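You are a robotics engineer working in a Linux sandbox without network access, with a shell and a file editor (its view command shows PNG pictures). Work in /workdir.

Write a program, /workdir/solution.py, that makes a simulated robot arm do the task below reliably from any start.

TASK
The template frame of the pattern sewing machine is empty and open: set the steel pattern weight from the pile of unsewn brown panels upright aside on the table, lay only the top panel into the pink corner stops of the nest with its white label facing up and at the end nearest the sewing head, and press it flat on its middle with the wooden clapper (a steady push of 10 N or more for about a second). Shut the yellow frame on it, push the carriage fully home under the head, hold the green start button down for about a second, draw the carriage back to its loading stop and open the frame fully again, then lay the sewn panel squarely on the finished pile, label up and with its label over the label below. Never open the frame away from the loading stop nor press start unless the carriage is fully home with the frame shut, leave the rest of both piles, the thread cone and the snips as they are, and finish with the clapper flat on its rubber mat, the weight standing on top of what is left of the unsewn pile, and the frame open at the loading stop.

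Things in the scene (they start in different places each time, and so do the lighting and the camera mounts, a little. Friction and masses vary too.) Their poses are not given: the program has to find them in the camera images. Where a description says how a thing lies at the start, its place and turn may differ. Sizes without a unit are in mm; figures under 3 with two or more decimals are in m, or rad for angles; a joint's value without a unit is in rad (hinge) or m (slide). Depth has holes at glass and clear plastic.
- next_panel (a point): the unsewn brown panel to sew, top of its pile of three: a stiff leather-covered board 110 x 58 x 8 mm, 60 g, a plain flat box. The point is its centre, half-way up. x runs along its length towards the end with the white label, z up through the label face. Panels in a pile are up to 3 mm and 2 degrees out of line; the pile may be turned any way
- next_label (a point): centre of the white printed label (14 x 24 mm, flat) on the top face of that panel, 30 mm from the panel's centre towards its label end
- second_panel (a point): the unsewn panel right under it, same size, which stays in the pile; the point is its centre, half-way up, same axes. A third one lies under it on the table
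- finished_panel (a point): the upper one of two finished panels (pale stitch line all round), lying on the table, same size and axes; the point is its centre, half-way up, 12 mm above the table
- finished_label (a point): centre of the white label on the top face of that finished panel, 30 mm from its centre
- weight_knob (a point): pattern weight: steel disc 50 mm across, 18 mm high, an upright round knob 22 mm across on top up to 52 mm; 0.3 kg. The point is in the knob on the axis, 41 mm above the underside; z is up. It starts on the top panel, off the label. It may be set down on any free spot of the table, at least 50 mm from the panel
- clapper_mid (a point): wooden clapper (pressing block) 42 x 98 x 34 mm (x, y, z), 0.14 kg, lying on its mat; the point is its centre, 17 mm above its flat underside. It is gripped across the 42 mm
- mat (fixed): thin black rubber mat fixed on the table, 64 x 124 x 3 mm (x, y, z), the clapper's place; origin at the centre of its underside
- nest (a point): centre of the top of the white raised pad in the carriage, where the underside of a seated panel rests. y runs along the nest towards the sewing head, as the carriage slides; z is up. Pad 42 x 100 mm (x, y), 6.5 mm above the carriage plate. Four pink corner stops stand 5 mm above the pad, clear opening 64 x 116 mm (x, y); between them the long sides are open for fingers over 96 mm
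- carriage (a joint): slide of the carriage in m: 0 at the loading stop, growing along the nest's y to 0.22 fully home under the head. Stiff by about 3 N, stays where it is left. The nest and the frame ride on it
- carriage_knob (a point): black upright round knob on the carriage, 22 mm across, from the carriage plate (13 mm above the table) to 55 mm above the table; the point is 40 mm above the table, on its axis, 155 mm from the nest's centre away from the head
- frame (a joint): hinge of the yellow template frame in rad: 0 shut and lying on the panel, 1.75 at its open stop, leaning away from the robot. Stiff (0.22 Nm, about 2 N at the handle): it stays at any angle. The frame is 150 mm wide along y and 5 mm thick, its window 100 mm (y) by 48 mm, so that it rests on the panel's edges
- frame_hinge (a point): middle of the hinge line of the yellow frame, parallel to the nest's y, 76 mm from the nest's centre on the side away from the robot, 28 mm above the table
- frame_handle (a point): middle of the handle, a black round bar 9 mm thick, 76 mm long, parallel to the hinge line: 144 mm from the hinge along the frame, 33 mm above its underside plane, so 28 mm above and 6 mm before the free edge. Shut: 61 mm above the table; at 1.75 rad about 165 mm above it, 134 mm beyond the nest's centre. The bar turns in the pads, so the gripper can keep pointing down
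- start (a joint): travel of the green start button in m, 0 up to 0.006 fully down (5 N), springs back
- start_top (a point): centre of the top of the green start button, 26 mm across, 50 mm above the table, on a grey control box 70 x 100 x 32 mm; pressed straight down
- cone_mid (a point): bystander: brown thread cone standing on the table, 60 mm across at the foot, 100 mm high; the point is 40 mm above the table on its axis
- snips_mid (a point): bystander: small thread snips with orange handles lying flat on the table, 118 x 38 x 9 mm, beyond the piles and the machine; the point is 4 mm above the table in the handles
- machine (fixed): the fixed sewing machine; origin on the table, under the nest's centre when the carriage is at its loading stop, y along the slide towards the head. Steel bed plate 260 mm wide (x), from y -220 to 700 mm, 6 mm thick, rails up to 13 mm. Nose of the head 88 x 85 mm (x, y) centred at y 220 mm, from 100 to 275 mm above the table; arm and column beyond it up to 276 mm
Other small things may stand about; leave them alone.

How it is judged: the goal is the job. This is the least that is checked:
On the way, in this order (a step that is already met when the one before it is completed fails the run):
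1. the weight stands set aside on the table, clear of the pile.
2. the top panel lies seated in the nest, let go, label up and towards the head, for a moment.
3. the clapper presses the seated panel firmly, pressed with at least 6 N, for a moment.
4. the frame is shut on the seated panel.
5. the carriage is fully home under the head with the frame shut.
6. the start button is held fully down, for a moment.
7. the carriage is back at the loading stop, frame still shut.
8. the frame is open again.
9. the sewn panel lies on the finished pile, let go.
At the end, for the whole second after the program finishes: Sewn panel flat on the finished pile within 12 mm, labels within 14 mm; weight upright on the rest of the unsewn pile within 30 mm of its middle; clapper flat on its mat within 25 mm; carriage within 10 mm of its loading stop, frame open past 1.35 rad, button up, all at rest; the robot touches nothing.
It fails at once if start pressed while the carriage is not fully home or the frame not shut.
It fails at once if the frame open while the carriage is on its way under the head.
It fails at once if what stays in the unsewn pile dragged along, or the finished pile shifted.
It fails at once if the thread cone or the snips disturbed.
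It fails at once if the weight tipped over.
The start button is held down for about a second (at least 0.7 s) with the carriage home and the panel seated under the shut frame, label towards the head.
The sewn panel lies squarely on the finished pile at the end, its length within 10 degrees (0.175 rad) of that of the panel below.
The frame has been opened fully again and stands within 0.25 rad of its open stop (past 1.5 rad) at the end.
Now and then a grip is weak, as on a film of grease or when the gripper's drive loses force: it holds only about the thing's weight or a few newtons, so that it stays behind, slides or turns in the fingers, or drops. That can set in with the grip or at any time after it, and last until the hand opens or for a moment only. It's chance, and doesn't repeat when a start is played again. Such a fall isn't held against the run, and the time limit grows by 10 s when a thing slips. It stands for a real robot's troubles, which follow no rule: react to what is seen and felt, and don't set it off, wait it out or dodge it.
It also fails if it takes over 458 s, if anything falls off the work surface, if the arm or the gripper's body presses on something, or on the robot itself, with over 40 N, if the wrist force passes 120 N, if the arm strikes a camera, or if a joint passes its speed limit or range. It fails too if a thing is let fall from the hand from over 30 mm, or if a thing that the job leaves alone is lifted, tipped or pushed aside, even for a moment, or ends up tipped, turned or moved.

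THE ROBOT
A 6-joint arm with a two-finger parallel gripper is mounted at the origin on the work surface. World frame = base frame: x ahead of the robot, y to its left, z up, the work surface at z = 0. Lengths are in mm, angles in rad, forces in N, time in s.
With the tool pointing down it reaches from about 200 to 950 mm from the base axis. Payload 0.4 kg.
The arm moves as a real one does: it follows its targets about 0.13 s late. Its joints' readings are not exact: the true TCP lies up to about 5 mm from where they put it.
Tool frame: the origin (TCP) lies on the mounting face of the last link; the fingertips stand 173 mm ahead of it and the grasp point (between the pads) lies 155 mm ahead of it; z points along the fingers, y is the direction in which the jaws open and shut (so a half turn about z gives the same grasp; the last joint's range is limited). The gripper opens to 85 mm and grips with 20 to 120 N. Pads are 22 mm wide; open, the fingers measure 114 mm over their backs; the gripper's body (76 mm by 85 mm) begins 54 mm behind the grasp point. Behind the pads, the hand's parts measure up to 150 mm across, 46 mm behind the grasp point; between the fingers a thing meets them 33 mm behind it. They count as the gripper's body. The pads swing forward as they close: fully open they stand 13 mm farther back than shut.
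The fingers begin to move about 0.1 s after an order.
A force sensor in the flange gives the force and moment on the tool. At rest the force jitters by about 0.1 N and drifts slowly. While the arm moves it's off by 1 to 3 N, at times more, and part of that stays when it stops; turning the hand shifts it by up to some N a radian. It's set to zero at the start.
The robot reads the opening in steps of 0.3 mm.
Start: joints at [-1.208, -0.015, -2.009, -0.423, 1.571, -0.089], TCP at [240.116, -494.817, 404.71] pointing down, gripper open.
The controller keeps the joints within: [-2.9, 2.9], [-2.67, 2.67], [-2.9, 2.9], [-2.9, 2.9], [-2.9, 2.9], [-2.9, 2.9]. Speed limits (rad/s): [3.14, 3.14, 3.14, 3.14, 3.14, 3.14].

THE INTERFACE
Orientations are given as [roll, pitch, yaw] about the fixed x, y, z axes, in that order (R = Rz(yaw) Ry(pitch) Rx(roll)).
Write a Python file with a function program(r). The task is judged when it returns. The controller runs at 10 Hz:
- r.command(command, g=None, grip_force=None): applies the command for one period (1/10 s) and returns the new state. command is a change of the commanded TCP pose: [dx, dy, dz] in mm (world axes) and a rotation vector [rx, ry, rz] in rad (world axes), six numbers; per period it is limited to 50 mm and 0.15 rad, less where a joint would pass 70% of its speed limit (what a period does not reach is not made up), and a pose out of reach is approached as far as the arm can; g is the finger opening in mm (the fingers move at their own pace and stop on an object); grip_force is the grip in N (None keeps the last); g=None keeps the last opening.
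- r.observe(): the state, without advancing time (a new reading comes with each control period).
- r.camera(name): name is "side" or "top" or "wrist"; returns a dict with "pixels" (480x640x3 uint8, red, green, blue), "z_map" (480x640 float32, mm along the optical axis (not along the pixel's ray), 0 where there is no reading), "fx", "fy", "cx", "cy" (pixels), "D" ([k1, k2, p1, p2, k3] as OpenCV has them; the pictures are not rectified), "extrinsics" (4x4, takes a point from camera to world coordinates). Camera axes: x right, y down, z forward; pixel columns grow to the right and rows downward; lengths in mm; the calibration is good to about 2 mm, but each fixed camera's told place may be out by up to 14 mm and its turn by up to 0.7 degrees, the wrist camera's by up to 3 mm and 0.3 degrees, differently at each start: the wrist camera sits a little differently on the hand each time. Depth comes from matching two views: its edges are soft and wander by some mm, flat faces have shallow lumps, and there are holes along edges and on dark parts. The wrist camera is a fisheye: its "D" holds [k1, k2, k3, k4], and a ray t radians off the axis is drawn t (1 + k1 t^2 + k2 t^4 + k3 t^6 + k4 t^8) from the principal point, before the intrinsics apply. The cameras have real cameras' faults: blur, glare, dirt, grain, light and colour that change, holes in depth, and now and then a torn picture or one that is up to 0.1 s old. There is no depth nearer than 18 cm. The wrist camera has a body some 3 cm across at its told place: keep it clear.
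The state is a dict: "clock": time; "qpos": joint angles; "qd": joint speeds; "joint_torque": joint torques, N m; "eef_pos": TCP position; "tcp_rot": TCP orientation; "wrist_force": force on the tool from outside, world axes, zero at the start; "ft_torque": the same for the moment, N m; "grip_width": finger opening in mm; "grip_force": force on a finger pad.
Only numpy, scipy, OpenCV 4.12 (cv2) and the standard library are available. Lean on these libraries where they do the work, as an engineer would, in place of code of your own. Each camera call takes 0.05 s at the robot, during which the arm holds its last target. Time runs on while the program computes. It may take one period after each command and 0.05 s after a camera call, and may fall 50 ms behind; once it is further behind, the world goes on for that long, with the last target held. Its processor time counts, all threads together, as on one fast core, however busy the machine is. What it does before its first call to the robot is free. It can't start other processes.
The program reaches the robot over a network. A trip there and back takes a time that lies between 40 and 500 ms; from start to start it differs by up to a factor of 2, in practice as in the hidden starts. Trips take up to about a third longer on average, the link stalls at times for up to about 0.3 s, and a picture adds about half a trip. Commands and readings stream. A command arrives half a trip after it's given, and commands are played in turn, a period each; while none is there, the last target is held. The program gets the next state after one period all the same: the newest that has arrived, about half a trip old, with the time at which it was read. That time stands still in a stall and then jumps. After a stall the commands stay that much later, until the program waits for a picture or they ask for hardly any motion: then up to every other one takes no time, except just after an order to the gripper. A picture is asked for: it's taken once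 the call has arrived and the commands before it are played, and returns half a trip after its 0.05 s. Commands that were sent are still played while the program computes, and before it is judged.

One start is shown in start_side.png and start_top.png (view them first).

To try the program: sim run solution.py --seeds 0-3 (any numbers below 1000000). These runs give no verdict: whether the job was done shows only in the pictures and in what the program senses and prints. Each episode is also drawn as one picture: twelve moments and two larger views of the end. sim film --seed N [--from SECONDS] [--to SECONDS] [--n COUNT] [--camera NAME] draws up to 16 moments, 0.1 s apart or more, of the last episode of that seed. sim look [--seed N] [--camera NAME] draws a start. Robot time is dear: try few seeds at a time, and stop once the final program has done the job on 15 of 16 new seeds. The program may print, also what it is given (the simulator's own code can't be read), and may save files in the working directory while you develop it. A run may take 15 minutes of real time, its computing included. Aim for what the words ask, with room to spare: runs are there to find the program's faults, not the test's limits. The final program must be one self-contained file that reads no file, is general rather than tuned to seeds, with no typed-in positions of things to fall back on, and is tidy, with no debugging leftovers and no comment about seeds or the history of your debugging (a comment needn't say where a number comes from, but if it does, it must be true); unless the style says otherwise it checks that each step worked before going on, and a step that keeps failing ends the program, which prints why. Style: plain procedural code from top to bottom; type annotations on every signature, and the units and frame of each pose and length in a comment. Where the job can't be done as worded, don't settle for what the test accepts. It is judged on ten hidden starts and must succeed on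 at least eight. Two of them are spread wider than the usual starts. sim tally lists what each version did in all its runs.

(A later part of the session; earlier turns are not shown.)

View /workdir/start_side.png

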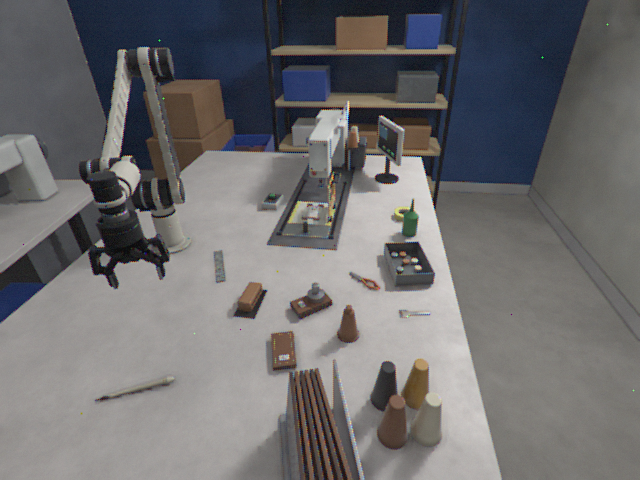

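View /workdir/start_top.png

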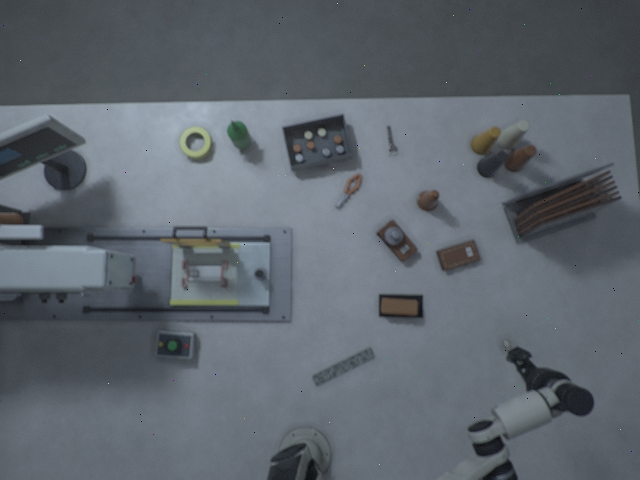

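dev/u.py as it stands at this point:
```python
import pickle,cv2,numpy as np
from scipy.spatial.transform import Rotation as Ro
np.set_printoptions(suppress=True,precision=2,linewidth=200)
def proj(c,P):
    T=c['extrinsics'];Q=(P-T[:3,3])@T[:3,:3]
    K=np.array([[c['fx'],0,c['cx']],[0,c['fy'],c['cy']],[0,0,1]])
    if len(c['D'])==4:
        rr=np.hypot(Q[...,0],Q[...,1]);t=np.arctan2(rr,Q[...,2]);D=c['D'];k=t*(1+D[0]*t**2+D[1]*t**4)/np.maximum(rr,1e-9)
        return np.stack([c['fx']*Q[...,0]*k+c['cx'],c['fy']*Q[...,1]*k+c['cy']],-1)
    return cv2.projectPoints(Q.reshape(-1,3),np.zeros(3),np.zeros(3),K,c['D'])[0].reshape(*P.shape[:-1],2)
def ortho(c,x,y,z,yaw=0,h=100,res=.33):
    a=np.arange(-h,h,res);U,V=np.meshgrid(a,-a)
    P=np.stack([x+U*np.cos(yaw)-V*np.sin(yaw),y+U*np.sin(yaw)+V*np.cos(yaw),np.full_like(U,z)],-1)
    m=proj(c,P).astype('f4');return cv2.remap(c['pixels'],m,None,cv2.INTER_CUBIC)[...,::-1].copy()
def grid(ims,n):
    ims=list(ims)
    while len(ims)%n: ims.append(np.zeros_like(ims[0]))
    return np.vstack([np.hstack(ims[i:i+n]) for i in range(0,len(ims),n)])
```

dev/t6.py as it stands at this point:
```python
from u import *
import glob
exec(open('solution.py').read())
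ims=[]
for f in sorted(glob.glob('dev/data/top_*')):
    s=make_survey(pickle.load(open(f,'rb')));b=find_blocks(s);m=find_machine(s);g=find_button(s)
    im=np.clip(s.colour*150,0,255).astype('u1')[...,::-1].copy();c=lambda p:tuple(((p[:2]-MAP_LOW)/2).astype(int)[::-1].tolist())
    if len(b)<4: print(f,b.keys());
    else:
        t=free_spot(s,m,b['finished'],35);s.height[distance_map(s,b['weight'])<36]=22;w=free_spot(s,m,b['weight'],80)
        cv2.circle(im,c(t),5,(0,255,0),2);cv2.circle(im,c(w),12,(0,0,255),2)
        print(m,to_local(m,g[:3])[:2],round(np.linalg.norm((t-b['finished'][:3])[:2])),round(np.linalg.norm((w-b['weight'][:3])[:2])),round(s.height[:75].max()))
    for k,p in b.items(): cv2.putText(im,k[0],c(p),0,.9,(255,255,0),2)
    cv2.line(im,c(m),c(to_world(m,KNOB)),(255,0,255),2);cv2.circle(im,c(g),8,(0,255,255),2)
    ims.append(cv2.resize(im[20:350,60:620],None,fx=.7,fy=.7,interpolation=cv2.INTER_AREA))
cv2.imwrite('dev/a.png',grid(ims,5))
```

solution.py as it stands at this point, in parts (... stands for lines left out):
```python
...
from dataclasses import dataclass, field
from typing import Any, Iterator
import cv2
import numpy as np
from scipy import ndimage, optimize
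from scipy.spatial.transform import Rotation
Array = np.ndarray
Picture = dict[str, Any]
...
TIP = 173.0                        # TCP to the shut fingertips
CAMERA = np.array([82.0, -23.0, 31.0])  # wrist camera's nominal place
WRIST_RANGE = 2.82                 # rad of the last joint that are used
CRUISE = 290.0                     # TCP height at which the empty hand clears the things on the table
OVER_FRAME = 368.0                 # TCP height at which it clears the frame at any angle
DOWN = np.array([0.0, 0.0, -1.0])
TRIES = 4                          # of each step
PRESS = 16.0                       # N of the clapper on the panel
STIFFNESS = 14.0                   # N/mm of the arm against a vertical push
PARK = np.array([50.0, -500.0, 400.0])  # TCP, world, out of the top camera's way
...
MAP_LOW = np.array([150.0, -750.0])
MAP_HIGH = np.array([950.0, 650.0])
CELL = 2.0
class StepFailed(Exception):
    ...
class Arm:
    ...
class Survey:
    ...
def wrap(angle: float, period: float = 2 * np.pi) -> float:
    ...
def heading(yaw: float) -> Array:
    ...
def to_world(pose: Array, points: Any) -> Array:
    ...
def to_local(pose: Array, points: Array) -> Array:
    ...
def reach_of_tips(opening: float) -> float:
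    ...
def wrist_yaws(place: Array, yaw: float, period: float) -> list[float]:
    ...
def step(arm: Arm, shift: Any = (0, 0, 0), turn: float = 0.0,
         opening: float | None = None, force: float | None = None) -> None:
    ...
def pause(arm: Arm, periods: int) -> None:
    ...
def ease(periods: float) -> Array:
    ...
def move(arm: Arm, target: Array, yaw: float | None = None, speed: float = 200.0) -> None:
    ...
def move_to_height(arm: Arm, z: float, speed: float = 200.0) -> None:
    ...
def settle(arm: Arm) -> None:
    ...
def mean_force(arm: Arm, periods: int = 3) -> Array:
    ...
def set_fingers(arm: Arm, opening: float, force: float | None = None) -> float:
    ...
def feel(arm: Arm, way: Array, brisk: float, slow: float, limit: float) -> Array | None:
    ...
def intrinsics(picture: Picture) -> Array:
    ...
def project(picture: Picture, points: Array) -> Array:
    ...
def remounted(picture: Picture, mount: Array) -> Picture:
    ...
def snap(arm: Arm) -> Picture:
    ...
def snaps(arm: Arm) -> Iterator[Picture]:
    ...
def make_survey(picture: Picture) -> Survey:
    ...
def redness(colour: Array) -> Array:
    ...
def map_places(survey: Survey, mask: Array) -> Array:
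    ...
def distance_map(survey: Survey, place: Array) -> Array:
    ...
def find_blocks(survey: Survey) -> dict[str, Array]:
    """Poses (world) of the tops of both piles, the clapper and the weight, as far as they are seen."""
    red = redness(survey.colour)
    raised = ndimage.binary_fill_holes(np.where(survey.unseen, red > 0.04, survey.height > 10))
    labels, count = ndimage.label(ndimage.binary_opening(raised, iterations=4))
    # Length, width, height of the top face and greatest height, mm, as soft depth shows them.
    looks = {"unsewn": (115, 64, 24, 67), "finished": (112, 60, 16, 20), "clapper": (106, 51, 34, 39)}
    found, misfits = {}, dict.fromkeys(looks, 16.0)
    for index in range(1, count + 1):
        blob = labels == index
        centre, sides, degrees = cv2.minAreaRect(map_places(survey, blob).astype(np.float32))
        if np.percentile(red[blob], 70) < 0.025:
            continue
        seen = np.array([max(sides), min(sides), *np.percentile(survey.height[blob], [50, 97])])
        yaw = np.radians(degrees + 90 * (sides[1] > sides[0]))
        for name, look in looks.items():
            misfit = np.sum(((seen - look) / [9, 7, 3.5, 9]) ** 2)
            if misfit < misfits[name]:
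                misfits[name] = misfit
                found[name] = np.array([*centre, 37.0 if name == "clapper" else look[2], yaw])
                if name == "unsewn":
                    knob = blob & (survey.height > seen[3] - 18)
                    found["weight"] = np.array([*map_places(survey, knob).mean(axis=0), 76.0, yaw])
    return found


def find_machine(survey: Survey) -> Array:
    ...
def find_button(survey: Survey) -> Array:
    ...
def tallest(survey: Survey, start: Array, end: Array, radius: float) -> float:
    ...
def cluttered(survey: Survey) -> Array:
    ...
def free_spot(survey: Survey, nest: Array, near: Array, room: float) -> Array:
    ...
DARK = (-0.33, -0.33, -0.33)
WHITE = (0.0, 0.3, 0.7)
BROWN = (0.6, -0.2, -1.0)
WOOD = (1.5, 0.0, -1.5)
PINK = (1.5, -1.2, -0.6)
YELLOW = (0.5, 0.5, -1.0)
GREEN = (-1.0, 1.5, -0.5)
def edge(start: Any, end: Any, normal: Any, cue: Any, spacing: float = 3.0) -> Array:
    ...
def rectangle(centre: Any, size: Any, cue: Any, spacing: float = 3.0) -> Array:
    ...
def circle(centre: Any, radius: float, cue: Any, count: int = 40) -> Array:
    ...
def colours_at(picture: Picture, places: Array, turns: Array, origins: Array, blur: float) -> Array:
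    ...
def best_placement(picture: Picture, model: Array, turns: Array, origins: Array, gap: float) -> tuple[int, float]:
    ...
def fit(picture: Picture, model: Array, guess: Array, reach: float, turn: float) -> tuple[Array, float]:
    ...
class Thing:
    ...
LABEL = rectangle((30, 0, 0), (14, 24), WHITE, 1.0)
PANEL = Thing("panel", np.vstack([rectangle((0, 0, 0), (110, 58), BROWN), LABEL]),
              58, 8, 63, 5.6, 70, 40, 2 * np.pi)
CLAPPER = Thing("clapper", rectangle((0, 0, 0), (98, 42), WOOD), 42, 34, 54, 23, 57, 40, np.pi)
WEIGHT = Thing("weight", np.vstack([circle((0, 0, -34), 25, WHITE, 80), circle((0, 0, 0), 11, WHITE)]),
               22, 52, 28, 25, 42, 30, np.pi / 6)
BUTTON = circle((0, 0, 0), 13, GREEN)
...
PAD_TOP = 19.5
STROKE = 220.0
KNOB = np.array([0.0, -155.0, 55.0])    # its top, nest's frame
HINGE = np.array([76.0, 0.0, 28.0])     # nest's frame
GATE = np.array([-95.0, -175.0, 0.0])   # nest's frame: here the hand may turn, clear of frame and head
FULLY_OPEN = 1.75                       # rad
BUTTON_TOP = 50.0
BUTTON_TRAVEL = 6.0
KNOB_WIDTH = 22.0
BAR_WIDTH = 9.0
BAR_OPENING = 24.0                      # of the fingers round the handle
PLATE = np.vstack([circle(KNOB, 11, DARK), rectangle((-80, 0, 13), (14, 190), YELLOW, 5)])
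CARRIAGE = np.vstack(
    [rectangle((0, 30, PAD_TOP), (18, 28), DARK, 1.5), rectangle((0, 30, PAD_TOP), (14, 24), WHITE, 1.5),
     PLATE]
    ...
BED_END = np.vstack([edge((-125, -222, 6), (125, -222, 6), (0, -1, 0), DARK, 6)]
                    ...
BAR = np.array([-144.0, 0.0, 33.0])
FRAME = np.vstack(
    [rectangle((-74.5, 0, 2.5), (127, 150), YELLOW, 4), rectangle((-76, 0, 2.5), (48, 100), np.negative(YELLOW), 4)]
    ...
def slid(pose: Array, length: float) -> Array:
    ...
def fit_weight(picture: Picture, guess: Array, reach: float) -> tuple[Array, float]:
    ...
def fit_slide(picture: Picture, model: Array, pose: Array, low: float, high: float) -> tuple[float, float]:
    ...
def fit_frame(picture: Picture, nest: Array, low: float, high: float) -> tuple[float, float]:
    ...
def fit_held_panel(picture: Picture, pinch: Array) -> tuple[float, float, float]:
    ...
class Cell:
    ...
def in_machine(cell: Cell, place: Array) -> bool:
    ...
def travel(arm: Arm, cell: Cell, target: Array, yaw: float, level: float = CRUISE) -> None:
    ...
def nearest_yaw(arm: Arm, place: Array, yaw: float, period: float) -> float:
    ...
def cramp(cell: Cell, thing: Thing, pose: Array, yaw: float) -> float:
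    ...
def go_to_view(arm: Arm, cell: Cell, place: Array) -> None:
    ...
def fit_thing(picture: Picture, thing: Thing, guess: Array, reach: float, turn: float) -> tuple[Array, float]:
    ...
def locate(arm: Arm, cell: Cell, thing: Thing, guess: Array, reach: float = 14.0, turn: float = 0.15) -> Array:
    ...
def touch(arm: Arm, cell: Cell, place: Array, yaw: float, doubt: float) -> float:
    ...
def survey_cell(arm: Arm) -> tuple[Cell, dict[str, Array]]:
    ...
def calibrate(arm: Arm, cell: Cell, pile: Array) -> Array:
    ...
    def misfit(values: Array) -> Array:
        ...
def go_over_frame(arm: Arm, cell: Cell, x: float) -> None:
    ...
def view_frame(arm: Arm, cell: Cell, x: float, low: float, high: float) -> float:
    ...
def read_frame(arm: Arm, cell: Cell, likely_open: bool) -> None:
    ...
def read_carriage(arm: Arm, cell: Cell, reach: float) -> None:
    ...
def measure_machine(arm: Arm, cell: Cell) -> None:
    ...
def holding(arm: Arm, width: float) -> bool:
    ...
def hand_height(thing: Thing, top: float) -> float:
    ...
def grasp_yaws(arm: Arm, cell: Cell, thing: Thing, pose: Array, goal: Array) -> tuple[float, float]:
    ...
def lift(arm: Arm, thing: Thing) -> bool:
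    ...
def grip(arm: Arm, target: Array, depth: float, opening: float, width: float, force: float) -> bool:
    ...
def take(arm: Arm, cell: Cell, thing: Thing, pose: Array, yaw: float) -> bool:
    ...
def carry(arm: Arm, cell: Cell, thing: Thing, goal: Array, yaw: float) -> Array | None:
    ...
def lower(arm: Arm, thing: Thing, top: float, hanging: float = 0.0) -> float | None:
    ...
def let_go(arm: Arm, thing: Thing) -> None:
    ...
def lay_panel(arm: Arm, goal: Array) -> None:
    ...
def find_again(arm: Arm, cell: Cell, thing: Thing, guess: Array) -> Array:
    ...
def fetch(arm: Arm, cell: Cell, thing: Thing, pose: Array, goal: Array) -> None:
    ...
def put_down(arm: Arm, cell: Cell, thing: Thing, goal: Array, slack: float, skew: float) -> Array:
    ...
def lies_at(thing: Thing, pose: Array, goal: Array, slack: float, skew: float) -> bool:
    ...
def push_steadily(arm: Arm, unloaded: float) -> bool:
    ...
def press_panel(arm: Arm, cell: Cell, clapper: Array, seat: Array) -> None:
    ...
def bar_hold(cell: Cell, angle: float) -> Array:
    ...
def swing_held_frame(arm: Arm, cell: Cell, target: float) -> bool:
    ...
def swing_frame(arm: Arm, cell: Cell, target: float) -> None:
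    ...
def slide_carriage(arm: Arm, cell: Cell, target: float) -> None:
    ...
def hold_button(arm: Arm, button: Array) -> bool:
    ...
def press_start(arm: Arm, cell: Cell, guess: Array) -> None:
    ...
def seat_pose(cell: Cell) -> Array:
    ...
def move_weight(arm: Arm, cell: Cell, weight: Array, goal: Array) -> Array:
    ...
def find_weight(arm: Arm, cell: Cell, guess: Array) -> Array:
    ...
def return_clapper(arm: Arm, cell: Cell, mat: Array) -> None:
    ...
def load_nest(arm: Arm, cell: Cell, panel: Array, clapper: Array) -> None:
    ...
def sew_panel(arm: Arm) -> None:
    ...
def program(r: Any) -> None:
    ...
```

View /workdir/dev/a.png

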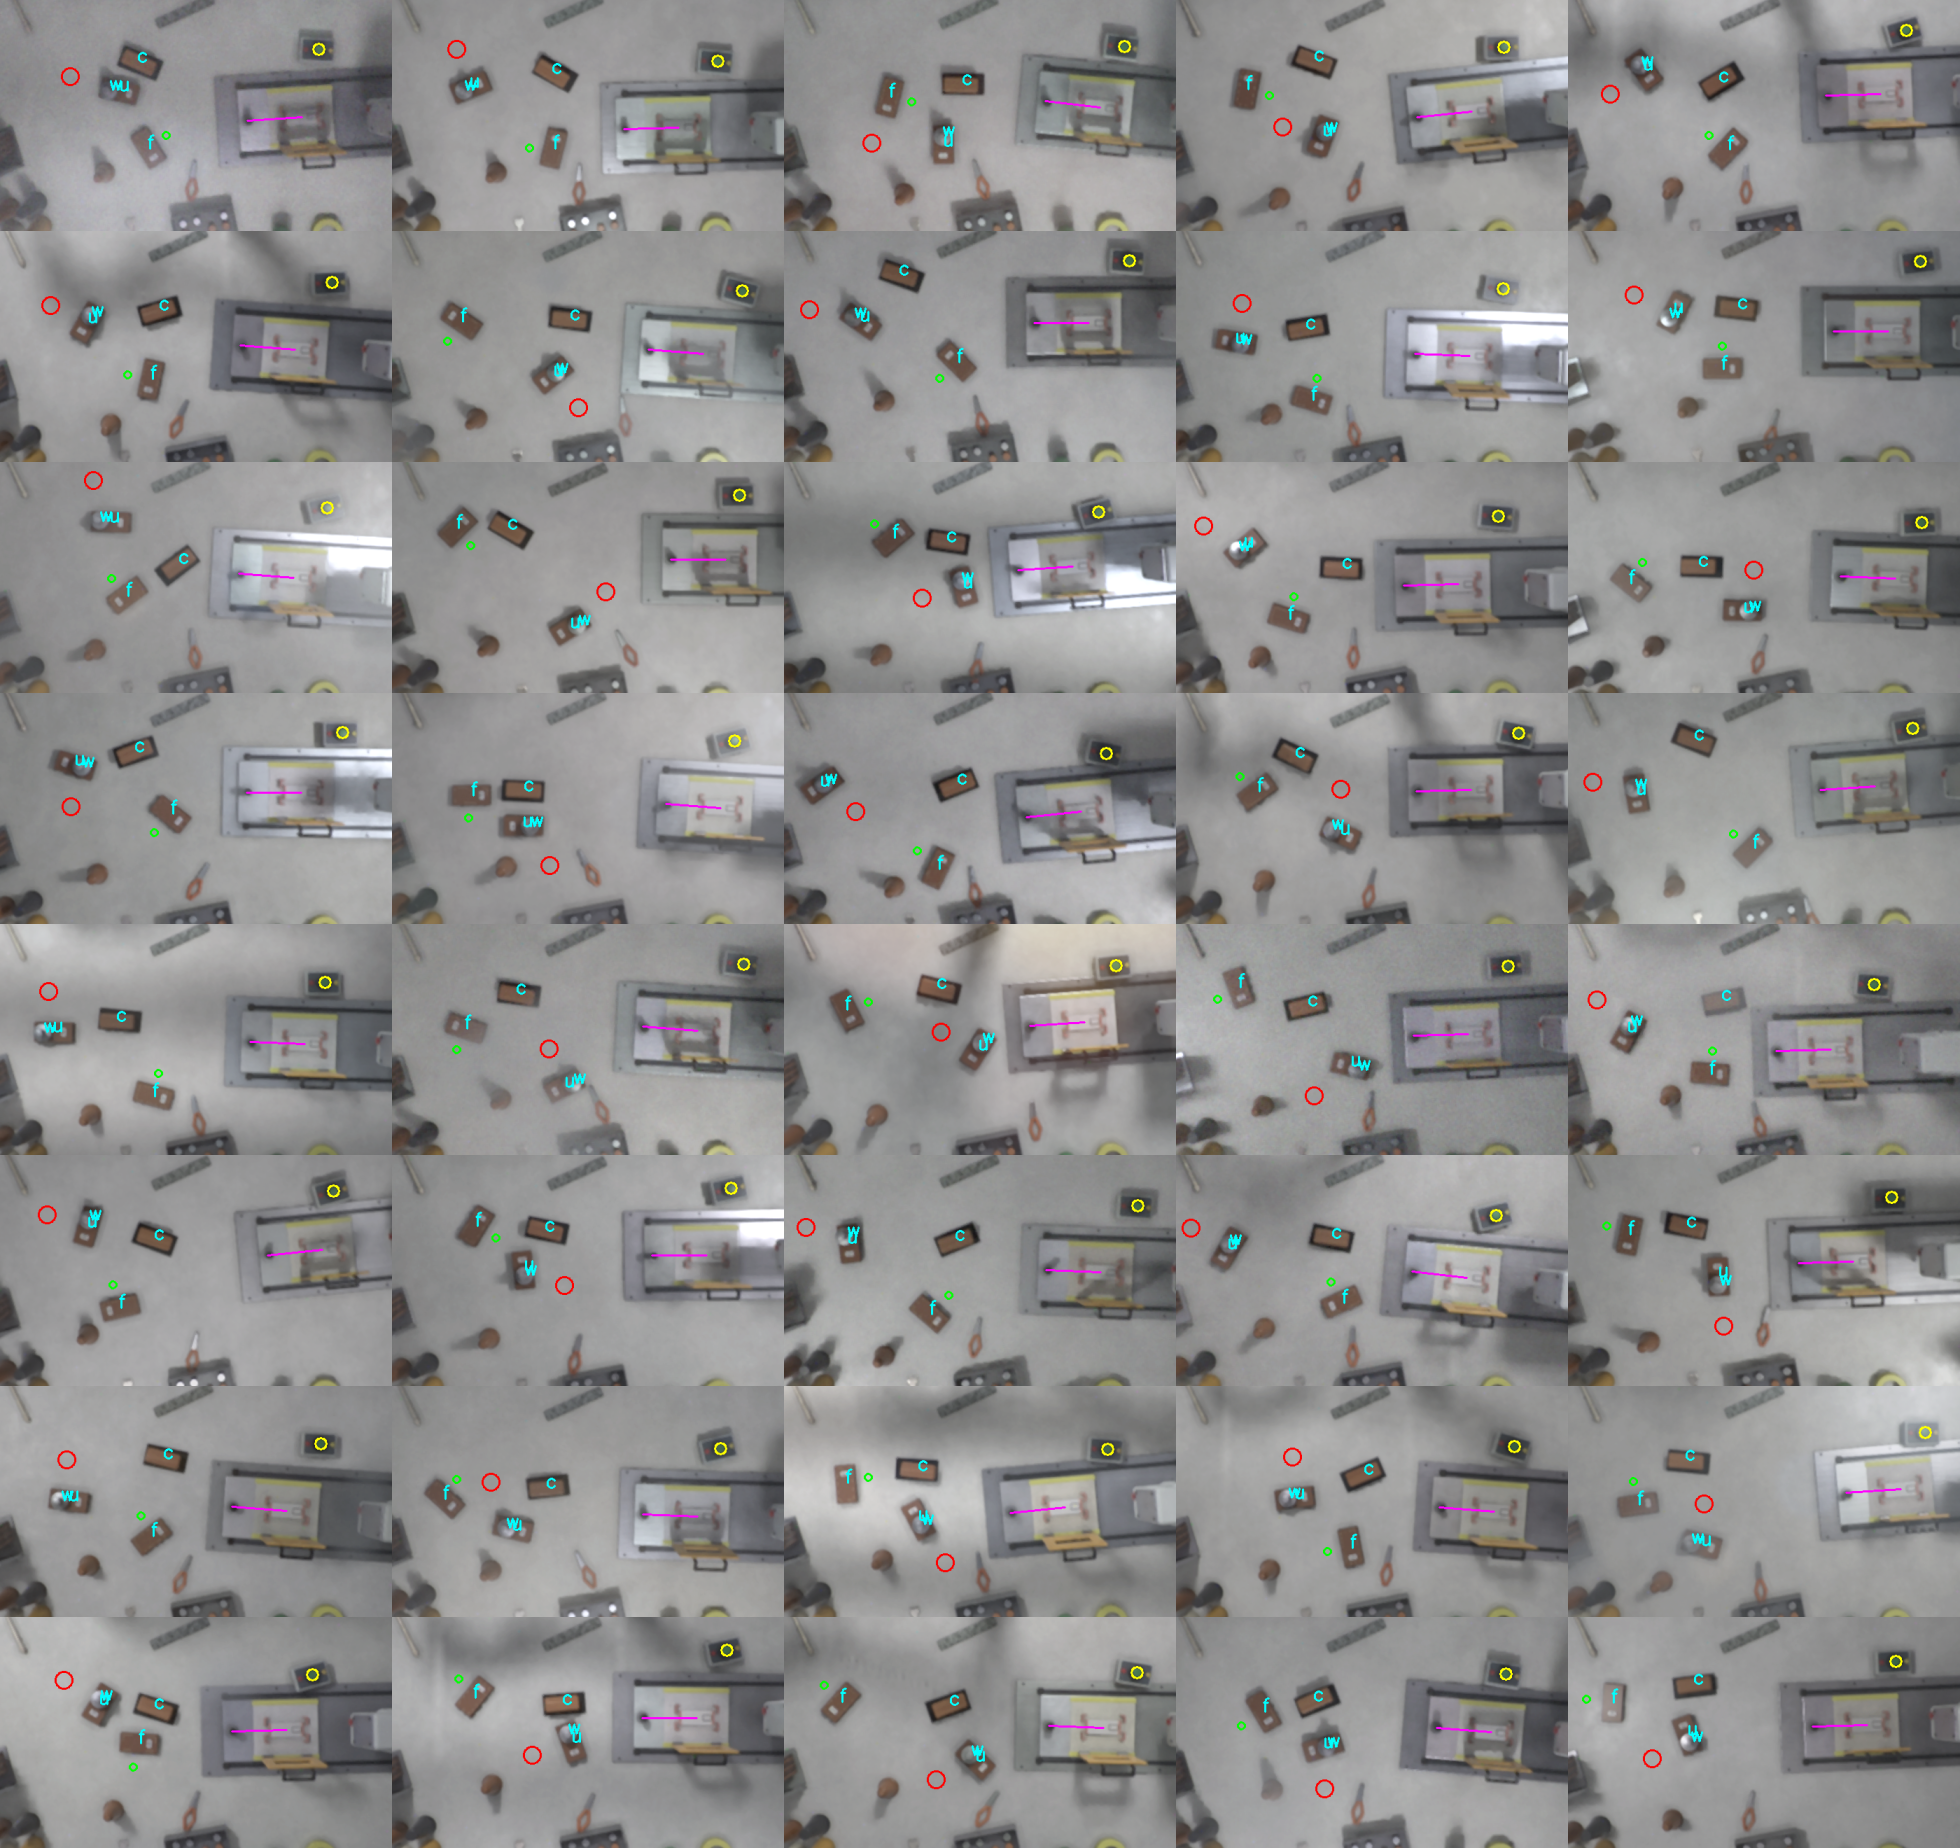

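```bash
cd /workdir; sed -n 345,700p solution.py; cat dev/data/run*.txt | grep " feel(" | awk -F'[- ]+' '{sub(/^ +/,""); split($0,a,/[- ]+/); print a[2]-a[1], $0}' | sort -rn | head -5
cat > dev/t7.py <<'E'
from u import *
import glob
src=open('solution.py').read().replace("                misfits[name] = misfit\n","                misfits[name] = misfit;R[name]=(misfit,np.percentile(red[blob],70))\n").replace("            if misfit < misfits[name]:","            A.setdefault(name,[]).append(misfit)\n            if misfit < misfits[name]:").replace("70) < 0.025","70) < 0.012")
exec(src);out=[]
for f in sorted(glob.glob('dev/data/top_*')):
    R={};A={};s=make_survey(pickle.load(open(f,'rb')));b=find_blocks(s)
    out.append([x for n in('unsewn','finished','clapper') for x in(R[n][0],R[n][1]*100,sorted(A[n])[1])])
out=np.array(out);print(out.min(0),out.max(0),sep='\n')
E
python3 dev/t7.py
```

```text
    """Pose of the start button's top (world): the greenest spot on a low, broad box."""
    colour = survey.colour
    green = (colour[..., 1] - np.maximum(colour[..., 0], colour[..., 2])) / colour.sum(axis=2)
    box = cv2.blur(((survey.height > 20) & (survey.height < 62)).astype(np.float32), (27, 27)) > 0.8
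    score = cv2.GaussianBlur(green, (0, 0), 3) * (box & (ndimage.maximum_filter(survey.height, 21) < 70))
    return np.array([*map_places(survey, score == score.max())[0], 50.0, 0.0])


def tallest(survey: Survey, start: Array, end: Array, radius: float) -> float:
    """Greatest height (mm) on the map within a radius (mm) of a straight way (world)."""
    way = np.zeros(survey.height.shape, np.uint8)
    ends = [tuple(int(cell) for cell in (place[:2] - survey.shift - MAP_LOW)[::-1] / CELL) for place in (start, end)]
    cv2.line(way, *ends, 1, int(2 * radius / CELL))
    return float(survey.height[way > 0].max(initial=0.0))


def cluttered(survey: Survey) -> Array:
    """True where something lies on the table, by its height, shade or colour."""
    grey = np.clip(cv2.blur(survey.colour.mean(axis=2), (3, 3)) * 128, 0, 255).astype(np.uint8)
    shade = np.abs(grey / np.maximum(cv2.medianBlur(grey, 25), 1) - 1)
    height = cv2.blur(np.where(survey.unseen, 0, survey.height), (5, 5))
    labels, _ = ndimage.label((shade > 0.1) | (height > 6) | (redness(survey.colour) > 0.04))
    return (labels > 0) & (np.bincount(labels.ravel())[labels] > 40)


def free_spot(survey: Survey, nest: Array, near: Array, room: float) -> Array:
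    """The bare place (mm, world) short of the machine, with `room` mm all round, that is handiest to `near`."""
    from_base = distance_map(survey, np.zeros(2))
    free = ((CELL * ndimage.distance_transform_edt(~cluttered(survey)) > room) & (from_base > 330) & (from_base < 720)
            & (CELL * ndimage.distance_transform_edt(survey.height < 48) > 105))
    spots = np.pad(map_places(survey, free)[::7], ((0, 0), (0, 1)))
    spots = spots[to_local(nest, spots)[:, 1] < -260 - room]
    if len(spots) == 0:
        raise StepFailed("there is no free spot on the table")
    spots = spots[np.argsort(np.linalg.norm(spots[:, :2] - near[:2], axis=1))[:300:5]]
    return spots[np.argmin([np.linalg.norm(spot[:2] - near[:2]) + 2 * tallest(survey, near, spot, 45) for spot in spots])]


# ------------------------------------------- fine finding, with the wrist camera
#
# A model is an array with one row per edge sample: its place (3 values, mm, the
# thing's frame), its outward normal (3) and the RGB weights (3) of a cue that is
# higher inside the edge than outside.

DARK = (-0.33, -0.33, -0.33)
WHITE = (0.0, 0.3, 0.7)
BROWN = (0.6, -0.2, -1.0)
WOOD = (1.5, 0.0, -1.5)
PINK = (1.5, -1.2, -0.6)
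YELLOW = (0.5, 0.5, -1.0)
GREEN = (-1.0, 1.5, -0.5)


def edge(start: Any, end: Any, normal: Any, cue: Any, spacing: float = 3.0) -> Array:
    """Model of a straight edge between two places (mm)."""
    count = max(2, int(np.linalg.norm(np.subtract(end, start)) / spacing))
    places = np.linspace(start, end, count + 2)[1:-1]
    return np.hstack([places, np.tile([*normal, *cue], (count, 1))])


def rectangle(centre: Any, size: Any, cue: Any, spacing: float = 3.0) -> Array:
    """Model of a level rectangle: centre (x, y, z) and size (x, y) in mm."""
    x, y = np.array([size[0] / 2, 0, 0]), np.array([0, size[1] / 2, 0])
    return np.vstack([edge(centre + out - along, centre + out + along, out / np.linalg.norm(out), cue, spacing)
                      for out, along in ((x, y), (-x, y), (y, x), (-y, x))])


def circle(centre: Any, radius: float, cue: Any, count: int = 40) -> Array:
    """Model of a level circle (mm)."""
    normals = np.array([heading(angle) for angle in np.arange(count) * 2 * np.pi / count])
    return np.hstack([centre + radius * normals, normals, np.tile(cue, (count, 1))])


def colours_at(picture: Picture, places: Array, turns: Array, origins: Array, blur: float) -> Array:
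    """RGB, as a share of the usual brightness, at a thing's places (mm, its frame) for each placement.

    Placements are rotation matrices and origins (mm, world); `blur` is in pixels.
    """
    camera = picture["extrinsics"]
    pixels = picture["pixels"].astype(np.float32)
    pixels = cv2.GaussianBlur(pixels, (0, 0), blur) / np.median(pixels[60:260:4, 180:460:4])
    local = places @ (turns.transpose(0, 2, 1) @ camera[:3, :3]) + ((origins - camera[:3, 3]) @ camera[:3, :3])[:, None]
    rays = (local[..., :2] / np.maximum(local[..., 2:], 1.0)).astype(np.float32)
    drawn = cv2.fisheye.distortPoints(rays.reshape(-1, 1, 2), intrinsics(picture), np.asarray(picture["D"]))
    return np.vstack([cv2.remap(pixels, part, None, cv2.INTER_LINEAR, borderMode=cv2.BORDER_REPLICATE)
                      for part in np.array_split(drawn.reshape(rays.shape), len(rays) // 30000 + 1)])


def best_placement(picture: Picture, model: Array, turns: Array, origins: Array, gap: float) -> tuple[int, float]:
    """Index of the placement that fits best, and the share of its edges that show.

    The picture is read `gap` mm to either side of each edge.
    """
    sides = np.vstack([model[:, :3] - gap * model[:, 3:6], model[:, :3] + gap * model[:, 3:6]])
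    inside, outside = np.split(colours_at(picture, sides, turns, origins, 0.45 * gap), 2, axis=1)
    contrast = np.einsum("pnc,nc->pn", inside - outside, model[:, 6:].astype(np.float32))
    best = int(np.arcsinh(contrast / 0.06).sum(axis=1).argmax())
    return best, float(np.mean(contrast[best] > 0.03))


def fit(picture: Picture, model: Array, guess: Array, reach: float, turn: float) -> tuple[Array, float]:
    """Pose (world) of a level thing within `reach` mm and `turn` rad of a guess, and the share that shows."""
    pose = guess
    stages = [(4.0, 4.5, 3)] * (reach > 30) + [(2.0, 2.5, 2), (0.6, 1.5, 1), (0.2, 1.2, 1)]
    for pace, gap, thinning in stages:
        angle = pace / np.hypot(model[:, 0], model[:, 1]).max()
        shifts = pace * np.arange(-int(reach / pace), int(reach / pace) + 1)
        yaws = angle * np.arange(-int(turn / angle), int(turn / angle) + 1)
        poses = pose + np.stack(np.meshgrid(shifts, shifts, [0.0], yaws), axis=-1).reshape(-1, 4)
        turns = Rotation.from_euler("z", poses[:, 3]).as_matrix()
        best, shown = best_placement(picture, model[::thinning], turns, poses[:, :3], gap)
        pose, reach, turn = poses[best], min(reach, 1.3 * pace), min(turn, 1.3 * angle)
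    return pose, shown


@dataclass(frozen=True)
class Thing:
    """Something that is carried.  Its origin is the middle of its top; lengths in mm."""
    name: str
    model: Array
    width: float        # between the pads
    height: float
    radius: float       # of what it sweeps when it turns
    depth: float        # of the fingertips under its top when it is held
    opening: float      # of the fingers on the way to it
    grip: float         # N
    symmetry: float     # rad by which it may be turned and lie the same


# A panel's x runs towards its label, the clapper's along its length.
LABEL = rectangle((30, 0, 0), (14, 24), WHITE, 1.0)
PANEL = Thing("panel", np.vstack([rectangle((0, 0, 0), (110, 58), BROWN), LABEL]),
              58, 8, 63, 5.6, 70, 40, 2 * np.pi)
CLAPPER = Thing("clapper", rectangle((0, 0, 0), (98, 42), WOOD), 42, 34, 54, 23, 57, 40, np.pi)
WEIGHT = Thing("weight", np.vstack([circle((0, 0, -34), 25, WHITE, 80), circle((0, 0, 0), 11, WHITE)]),
               22, 52, 28, 25, 42, 30, np.pi / 6)
BUTTON = circle((0, 0, 0), 13, GREEN)

# The machine; mm.  The nest's frame has its origin on the table under the nest's centre
# and rides on the carriage; the bed's frame is the same with the carriage at its stop.
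PAD_TOP = 19.5
STROKE = 220.0
KNOB = np.array([0.0, -155.0, 55.0])    # its top, nest's frame
HINGE = np.array([76.0, 0.0, 28.0])     # nest's frame
GATE = np.array([-95.0, -175.0, 0.0])   # nest's frame: here the hand may turn, clear of frame and head
FULLY_OPEN = 1.75                       # rad
BUTTON_TOP = 50.0
BUTTON_TRAVEL = 6.0
KNOB_WIDTH = 22.0
BAR_WIDTH = 9.0
BAR_OPENING = 24.0                      # of the fingers round the handle
PLATE = np.vstack([circle(KNOB, 11, DARK), rectangle((-80, 0, 13), (14, 190), YELLOW, 5)])
CARRIAGE = np.vstack(
    [rectangle((0, 30, PAD_TOP), (18, 28), DARK, 1.5), rectangle((0, 30, PAD_TOP), (14, 24), WHITE, 1.5),
     PLATE]
    + [part for side in (-1, 1) for part in (
        rectangle((0, 47 * side, PAD_TOP), (42, 6), PINK, 2),
        edge((21 * side, -44, PAD_TOP), (21 * side, 44, PAD_TOP), (side, 0, 0), WHITE),
        edge((104.5 * side, -135, 13), (104.5 * side, 40, 13), (side, 0, 0), DARK, 5))])
BED_END = np.vstack([edge((-125, -222, 6), (125, -222, 6), (0, -1, 0), DARK, 6)]
                    + [rectangle((98 * side, -152, 15), (20, 16), DARK, 1.5) for side in (-1, 1)])
# The yellow frame as it lies shut, from the middle of its hinge line.
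BAR = np.array([-144.0, 0.0, 33.0])
FRAME = np.vstack(
    [rectangle((-74.5, 0, 2.5), (127, 150), YELLOW, 4), rectangle((-76, 0, 2.5), (48, 100), np.negative(YELLOW), 4)]
    + [edge(BAR + 4.5 * out - (0, 34, 0), BAR + 4.5 * out + (0, 34, 0), out, DARK, 2.5)
       for out in np.array([(1, 0, 0), (-1, 0, 0), (0, 0, 1), (0, 0, -1)])])


def slid(pose: Array, length: float) -> Array:
    """A pose of the machine moved by a length (mm) towards the head."""
    return np.append(to_world(pose, (0, length, 0)), pose[3])


def fit_weight(picture: Picture, guess: Array, reach: float) -> tuple[Array, float]:
    """Pose (world) of the weight within `reach` mm of a guess, and how clearly it stands out (0 to 1).

    Steel may be lighter or darker than what it stands on, so its rims are told from
    shadows by being sharp across and even along.
    """
    rim, across = WEIGHT.model[:, :3], 1.5 * WEIGHT.model[:, 3:6]
    along = np.cross(across, DOWN)
    places = np.vstack([rim - across, rim, rim + across, rim - along, rim + along])
    shifts = np.arange(-reach, reach + 0.1, 1.0)
    origins = guess[:3] + np.stack(np.meshgrid(shifts, shifts, [0.0]), axis=-1).reshape(-1, 3)
    turns = np.broadcast_to(np.eye(3), (len(origins), 3, 3))
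    inner, middle, outer, left, right = np.split(colours_at(picture, places, turns, origins, 0.3), 5, axis=1)
    sharpness = (abs(inner - middle) + abs(middle - outer) - abs(left - right)).mean(axis=2)
    score = np.tanh(sharpness / 0.1).mean(axis=1)
    elsewhere = np.linalg.norm(origins - origins[score.argmax()], axis=1) > 5
    centre = np.average(origins[~elsewhere], axis=0, weights=np.maximum(score[~elsewhere] - 0.85 * score.max(), 0))
    return np.append(centre, guess[3]), float(min((score.max() - score[elsewhere].max()) / 0.12, 1.0))


def fit_slide(picture: Picture, model: Array, pose: Array, low: float, high: float) -> tuple[float, float]:
    """How far (mm, from low to high) along a pose's y a model lies, and the share that shows."""
    slides = np.arange(low, high, 0.5)
    turns = np.tile(Rotation.from_euler("z", pose[3]).as_matrix(), (len(slides), 1, 1))
    best, shown = best_placement(picture, model, turns, to_world(pose, np.outer(slides, (0, 1, 0))), 1.8)
    return float(slides[best]), shown


def fit_frame(picture: Picture, nest: Array, low: float, high: float) -> tuple[float, float]:
    """The frame's angle (rad, from low to high), and the share of it that shows."""
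    angles = np.arange(low - 0.03, high + 0.03, 0.004)
    turns = Rotation.from_euler("ZY", np.c_[np.full_like(angles, nest[3]), angles]).as_matrix()
    best, shown = best_placement(picture, FRAME, turns, np.tile(to_world(nest, HINGE), (len(angles), 1)), 2.0)
    return float(np.clip(angles[best], 0.0, FULLY_OPEN)), shown


def fit_held_panel(picture: Picture, pinch: Array) -> tuple[float, float, float]:
    """Shift along its x (mm) and pitch (rad) of the held panel, and the share that shows.

    `pinch` is the pose (world) that the panel has if it has not moved in the fingers.
    """
    place = np.zeros(2)
    for shifts, pitches, gap in ((np.arange(-24, 25, 1.0), np.arange(-0.7, 0.71, 0.025), 2.0),
                                 (np.arange(-2, 2.1, 0.25), np.arange(-0.03, 0.031, 0.01), 1.0)):
        places = place + np.stack(np.meshgrid(shifts, pitches), axis=-1).reshape(-1, 2)
        turns = Rotation.from_euler("ZY", np.c_[np.full(len(places), pinch[3]), places[:, 1]]).as_matrix()
        best, shown = best_placement(picture, PANEL.model, turns, pinch[:3] + places[:, :1] * turns[:, :, 0], gap)
        place = places[best]
    return float(place[0]), float(place[1]), shown


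# ---------------------------------------------------------- getting about

@dataclass
class Cell:
    """What is known about the workplace."""
    survey: Survey
    nest: Array             # pose of the nest's frame, world; its z is the table's height there
    slide: float = 0.0      # of the carriage from its loading stop, mm
    frame: float = 0.0      # of the frame from shut, rad
    piles: list[Array] = field(default_factory=list)    # poses (world) of the top panels that must stay


def in_machine(cell: Cell, place: Array) -> bool:
    """Whether a place (mm, world) is so near the frame or the head that the hand must not turn there."""
    x, y, _ = to_local(cell.nest, place[:3])
    return bool(x > -100 and y > -140)


def travel(arm: Arm, cell: Cell, target: Array, yaw: float, level: float = CRUISE) -> None:
    """Take the TCP to a target (mm, world) at height `level`, by the gate where the machine needs it."""
    if np.linalg.norm(target[:2] - arm.pos[:2]) < 3 and abs(yaw - arm.yaw) < 0.05:
        level = arm.pos[2]
    leaving, entering = in_machine(cell, arm.pos), in_machine(cell, target)
    level = max(level, target[2], arm.pos[2] * entering)
    if arm.pos[2] < level:
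        move_to_height(arm, level)
    gate = np.append(to_world(cell.nest, GATE)[:2], level)
    if level < OVER_FRAME - 10 and (leaving != entering or (leaving and abs(yaw - arm.yaw) > 0.3)):
        if leaving:
            move(arm, np.append(gate[:2], arm.pos[2]))
        if entering:
            move(arm, gate, yaw)
    move(arm, np.append(target[:2], level), yaw)
    move(arm, target)


def nearest_yaw(arm: Arm, place: Array, yaw: float, period: float) -> float:
    """The allowed heading yaw + k * period over a place (mm, world) that needs the least turn."""
    options = wrist_yaws(place, yaw, period)
    return options[np.argmin(np.abs(np.subtract(options, arm.yaw)))]


def cramp(cell: Cell, thing: Thing, pose: Array, yaw: float) -> float:
    """By how many mm the camera or the knuckles lack room when the hand holds a thing at a pose (world)."""
    if in_machine(cell, pose):
        return 0.0
    fingertips = np.array([*pose[:2], pose[2] - thing.depth, yaw])
    parts = to_world(fingertips, [(CAMERA[0], -CAMERA[1], 120), (0, 52, 55), (0, -52, 55)])
    return max(0.0, *(tallest(cell.survey, part, part, 26) + 20 - part[2] for part in parts))


def go_to_view(arm: Arm, cell: Cell, place: Array) -> None:
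    """Take the camera straight above a place (mm, world); in the machine, the hand."""
    if in_machine(cell, place):
        x, y, _ = to_local(cell.nest, place[:3])
        target, yaw = to_world(cell.nest, (min(x, 0), y, 0)), nearest_yaw(arm, place, cell.nest[3] + np.pi / 2, np.pi)
    else:
        yaw = float(np.arctan2(place[1], place[0]))
        target = to_world(np.array([*place[:3], yaw]), (-CAMERA[0], CAMERA[1], 0))
    travel(arm, cell, np.append(target[:2], CRUISE), yaw)


def fit_thing(picture: Picture, thing: Thing, guess: Array, reach: float, turn: float) -> tuple[Array, float]:
    """Pose (world) of a thing near a guess and how well it shows; a panel's label may be at either end."""
    if thing is WEIGHT:
        return fit_weight(picture, guess, reach)
    ends = (0.0, np.pi) if thing is PANEL else (0.0,)
    poses, shares = zip(*(fit(picture, thing.model, guess + (0, 0, 0, end), reach, turn) for end in ends))
    return poses[np.argmax(shares)], max(shares)


def locate(arm: Arm, cell: Cell, thing: Thing, guess: Array, reach: float = 14.0, turn: float = 0.15) -> Array:
    """Pose (world) of a thing within `reach` mm and `turn` rad of a guess."""
    for _ in range(TRIES):
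        go_to_view(arm, cell, guess)
        for attempt, picture in enumerate(snaps(arm)):
            pose, shown = fit_thing(picture, thing, guess, min(reach + 15 * attempt, 80), min(turn * (1 + attempt), 1.6))
            if shown > 0.78 - 0.04 * attempt:
                break
        else:
            break
        if np.linalg.norm(pose[:2] - guess[:2]) < 15:
            return pose
        guess, reach, turn = pose, 14.0, 0.15
    raise StepFailed(f"the {thing.name} cannot be found")


def touch(arm: Arm, cell: Cell, place: Array, yaw: float, doubt: float) -> float:
    """Height (mm, world) of a surface within `doubt` mm of a place, felt with the shut fingers."""
    step(arm, opening=0.0)
    travel(arm, cell, np.append(place[:2], place[2] + TIP + doubt + 1), yaw)
    set_fingers(arm, 0.0)
    brisk = max(2 * doubt - 14, 0.0)
    contact = feel(arm, DOWN, 2 * brisk, 2 * doubt + 3 - brisk, 2.5)
    if contact is None:
        raise StepFailed("the fingers met nothing where a surface was seen")
    move(arm, arm.pos - 12 * DOWN)
    return float(contact[2] - TIP)


# -------------------------------------------------------------- setting up

def survey_cell(arm: Arm) -> tuple[Cell, dict[str, Array]]:
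    """Park the arm and find everything roughly; returns the poses (world) of the loose things and the button."""
    move(arm, PARK)
    pause(arm, 6)
    for _ in range(TRIES):
        survey = make_survey(arm.r.camera("top"))
        places = find_blocks(survey)
        if len(places) == 4:
            cell = Cell(survey, find_machine(survey))
            places["button"] = find_button(survey)
            step(arm)
            arm.pos = arm.state["eef_pos"].copy()
            return cell, places
    raise StepFailed(f"the top camera shows only {sorted(places)}")


def calibrate(arm: Arm, cell: Cell, pile: Array) -> Array:
    """Correct the wrist camera's mount on the finished pile's label; returns the pile's pose (world).

    The label's height is felt on the table beside it, and it is seen from straight
    above and then with the hand over it at headings a third of a turn apart.
    """
    spot = free_spot(cell.survey, cell.nest, pile, 35)
    radial = float(np.arctan2(pile[1], pile[0]))
    table = touch(arm, cell, spot, radial, 6)
    step(arm, opening=85.0)
    pile = locate(arm, cell, PANEL, pile + (0, 0, table, 0), 26)
    label = to_world(pile, (30, 0, 0))
    views = []
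10.1 201.9- 212.0 p20   feel([-0.08 -1.   -0.  ],6.000,12,11) -> [435.75  58.65 200.91] dFz11 dF16 w21.2
8.8 169.6- 178.4 p19   feel([0.08 1.   0.  ],6.000,12,11) -> [453.26 280.44 200.65] dFz23 dF21 w21.2
8.8 160.0- 168.8 p17     feel([-0.32 -0.   -0.95],26.644,9,8) -> [455.81 180.3  217.89] dFz14 dF16 w8.0
8.5 187.2- 195.7 p19     feel([-0.32 -0.02 -0.95],26.644,9,8) -> [505.91 177.78 218.96] dFz14 dF18 w8.0
7.8 177.4- 185.2 p19     feel([-0.32  0.02 -0.95],26.644,9,8) -> [461.7  212.71 218.54] dFz13 dF13 w8.0
[ 0.03  3.27 15.02  0.06  2.71 25.67  0.03  3.24 18.3 ]
[ 2.07  8.52 25.16  1.43  9.93 37.78  1.08 11.5  31.02]
```

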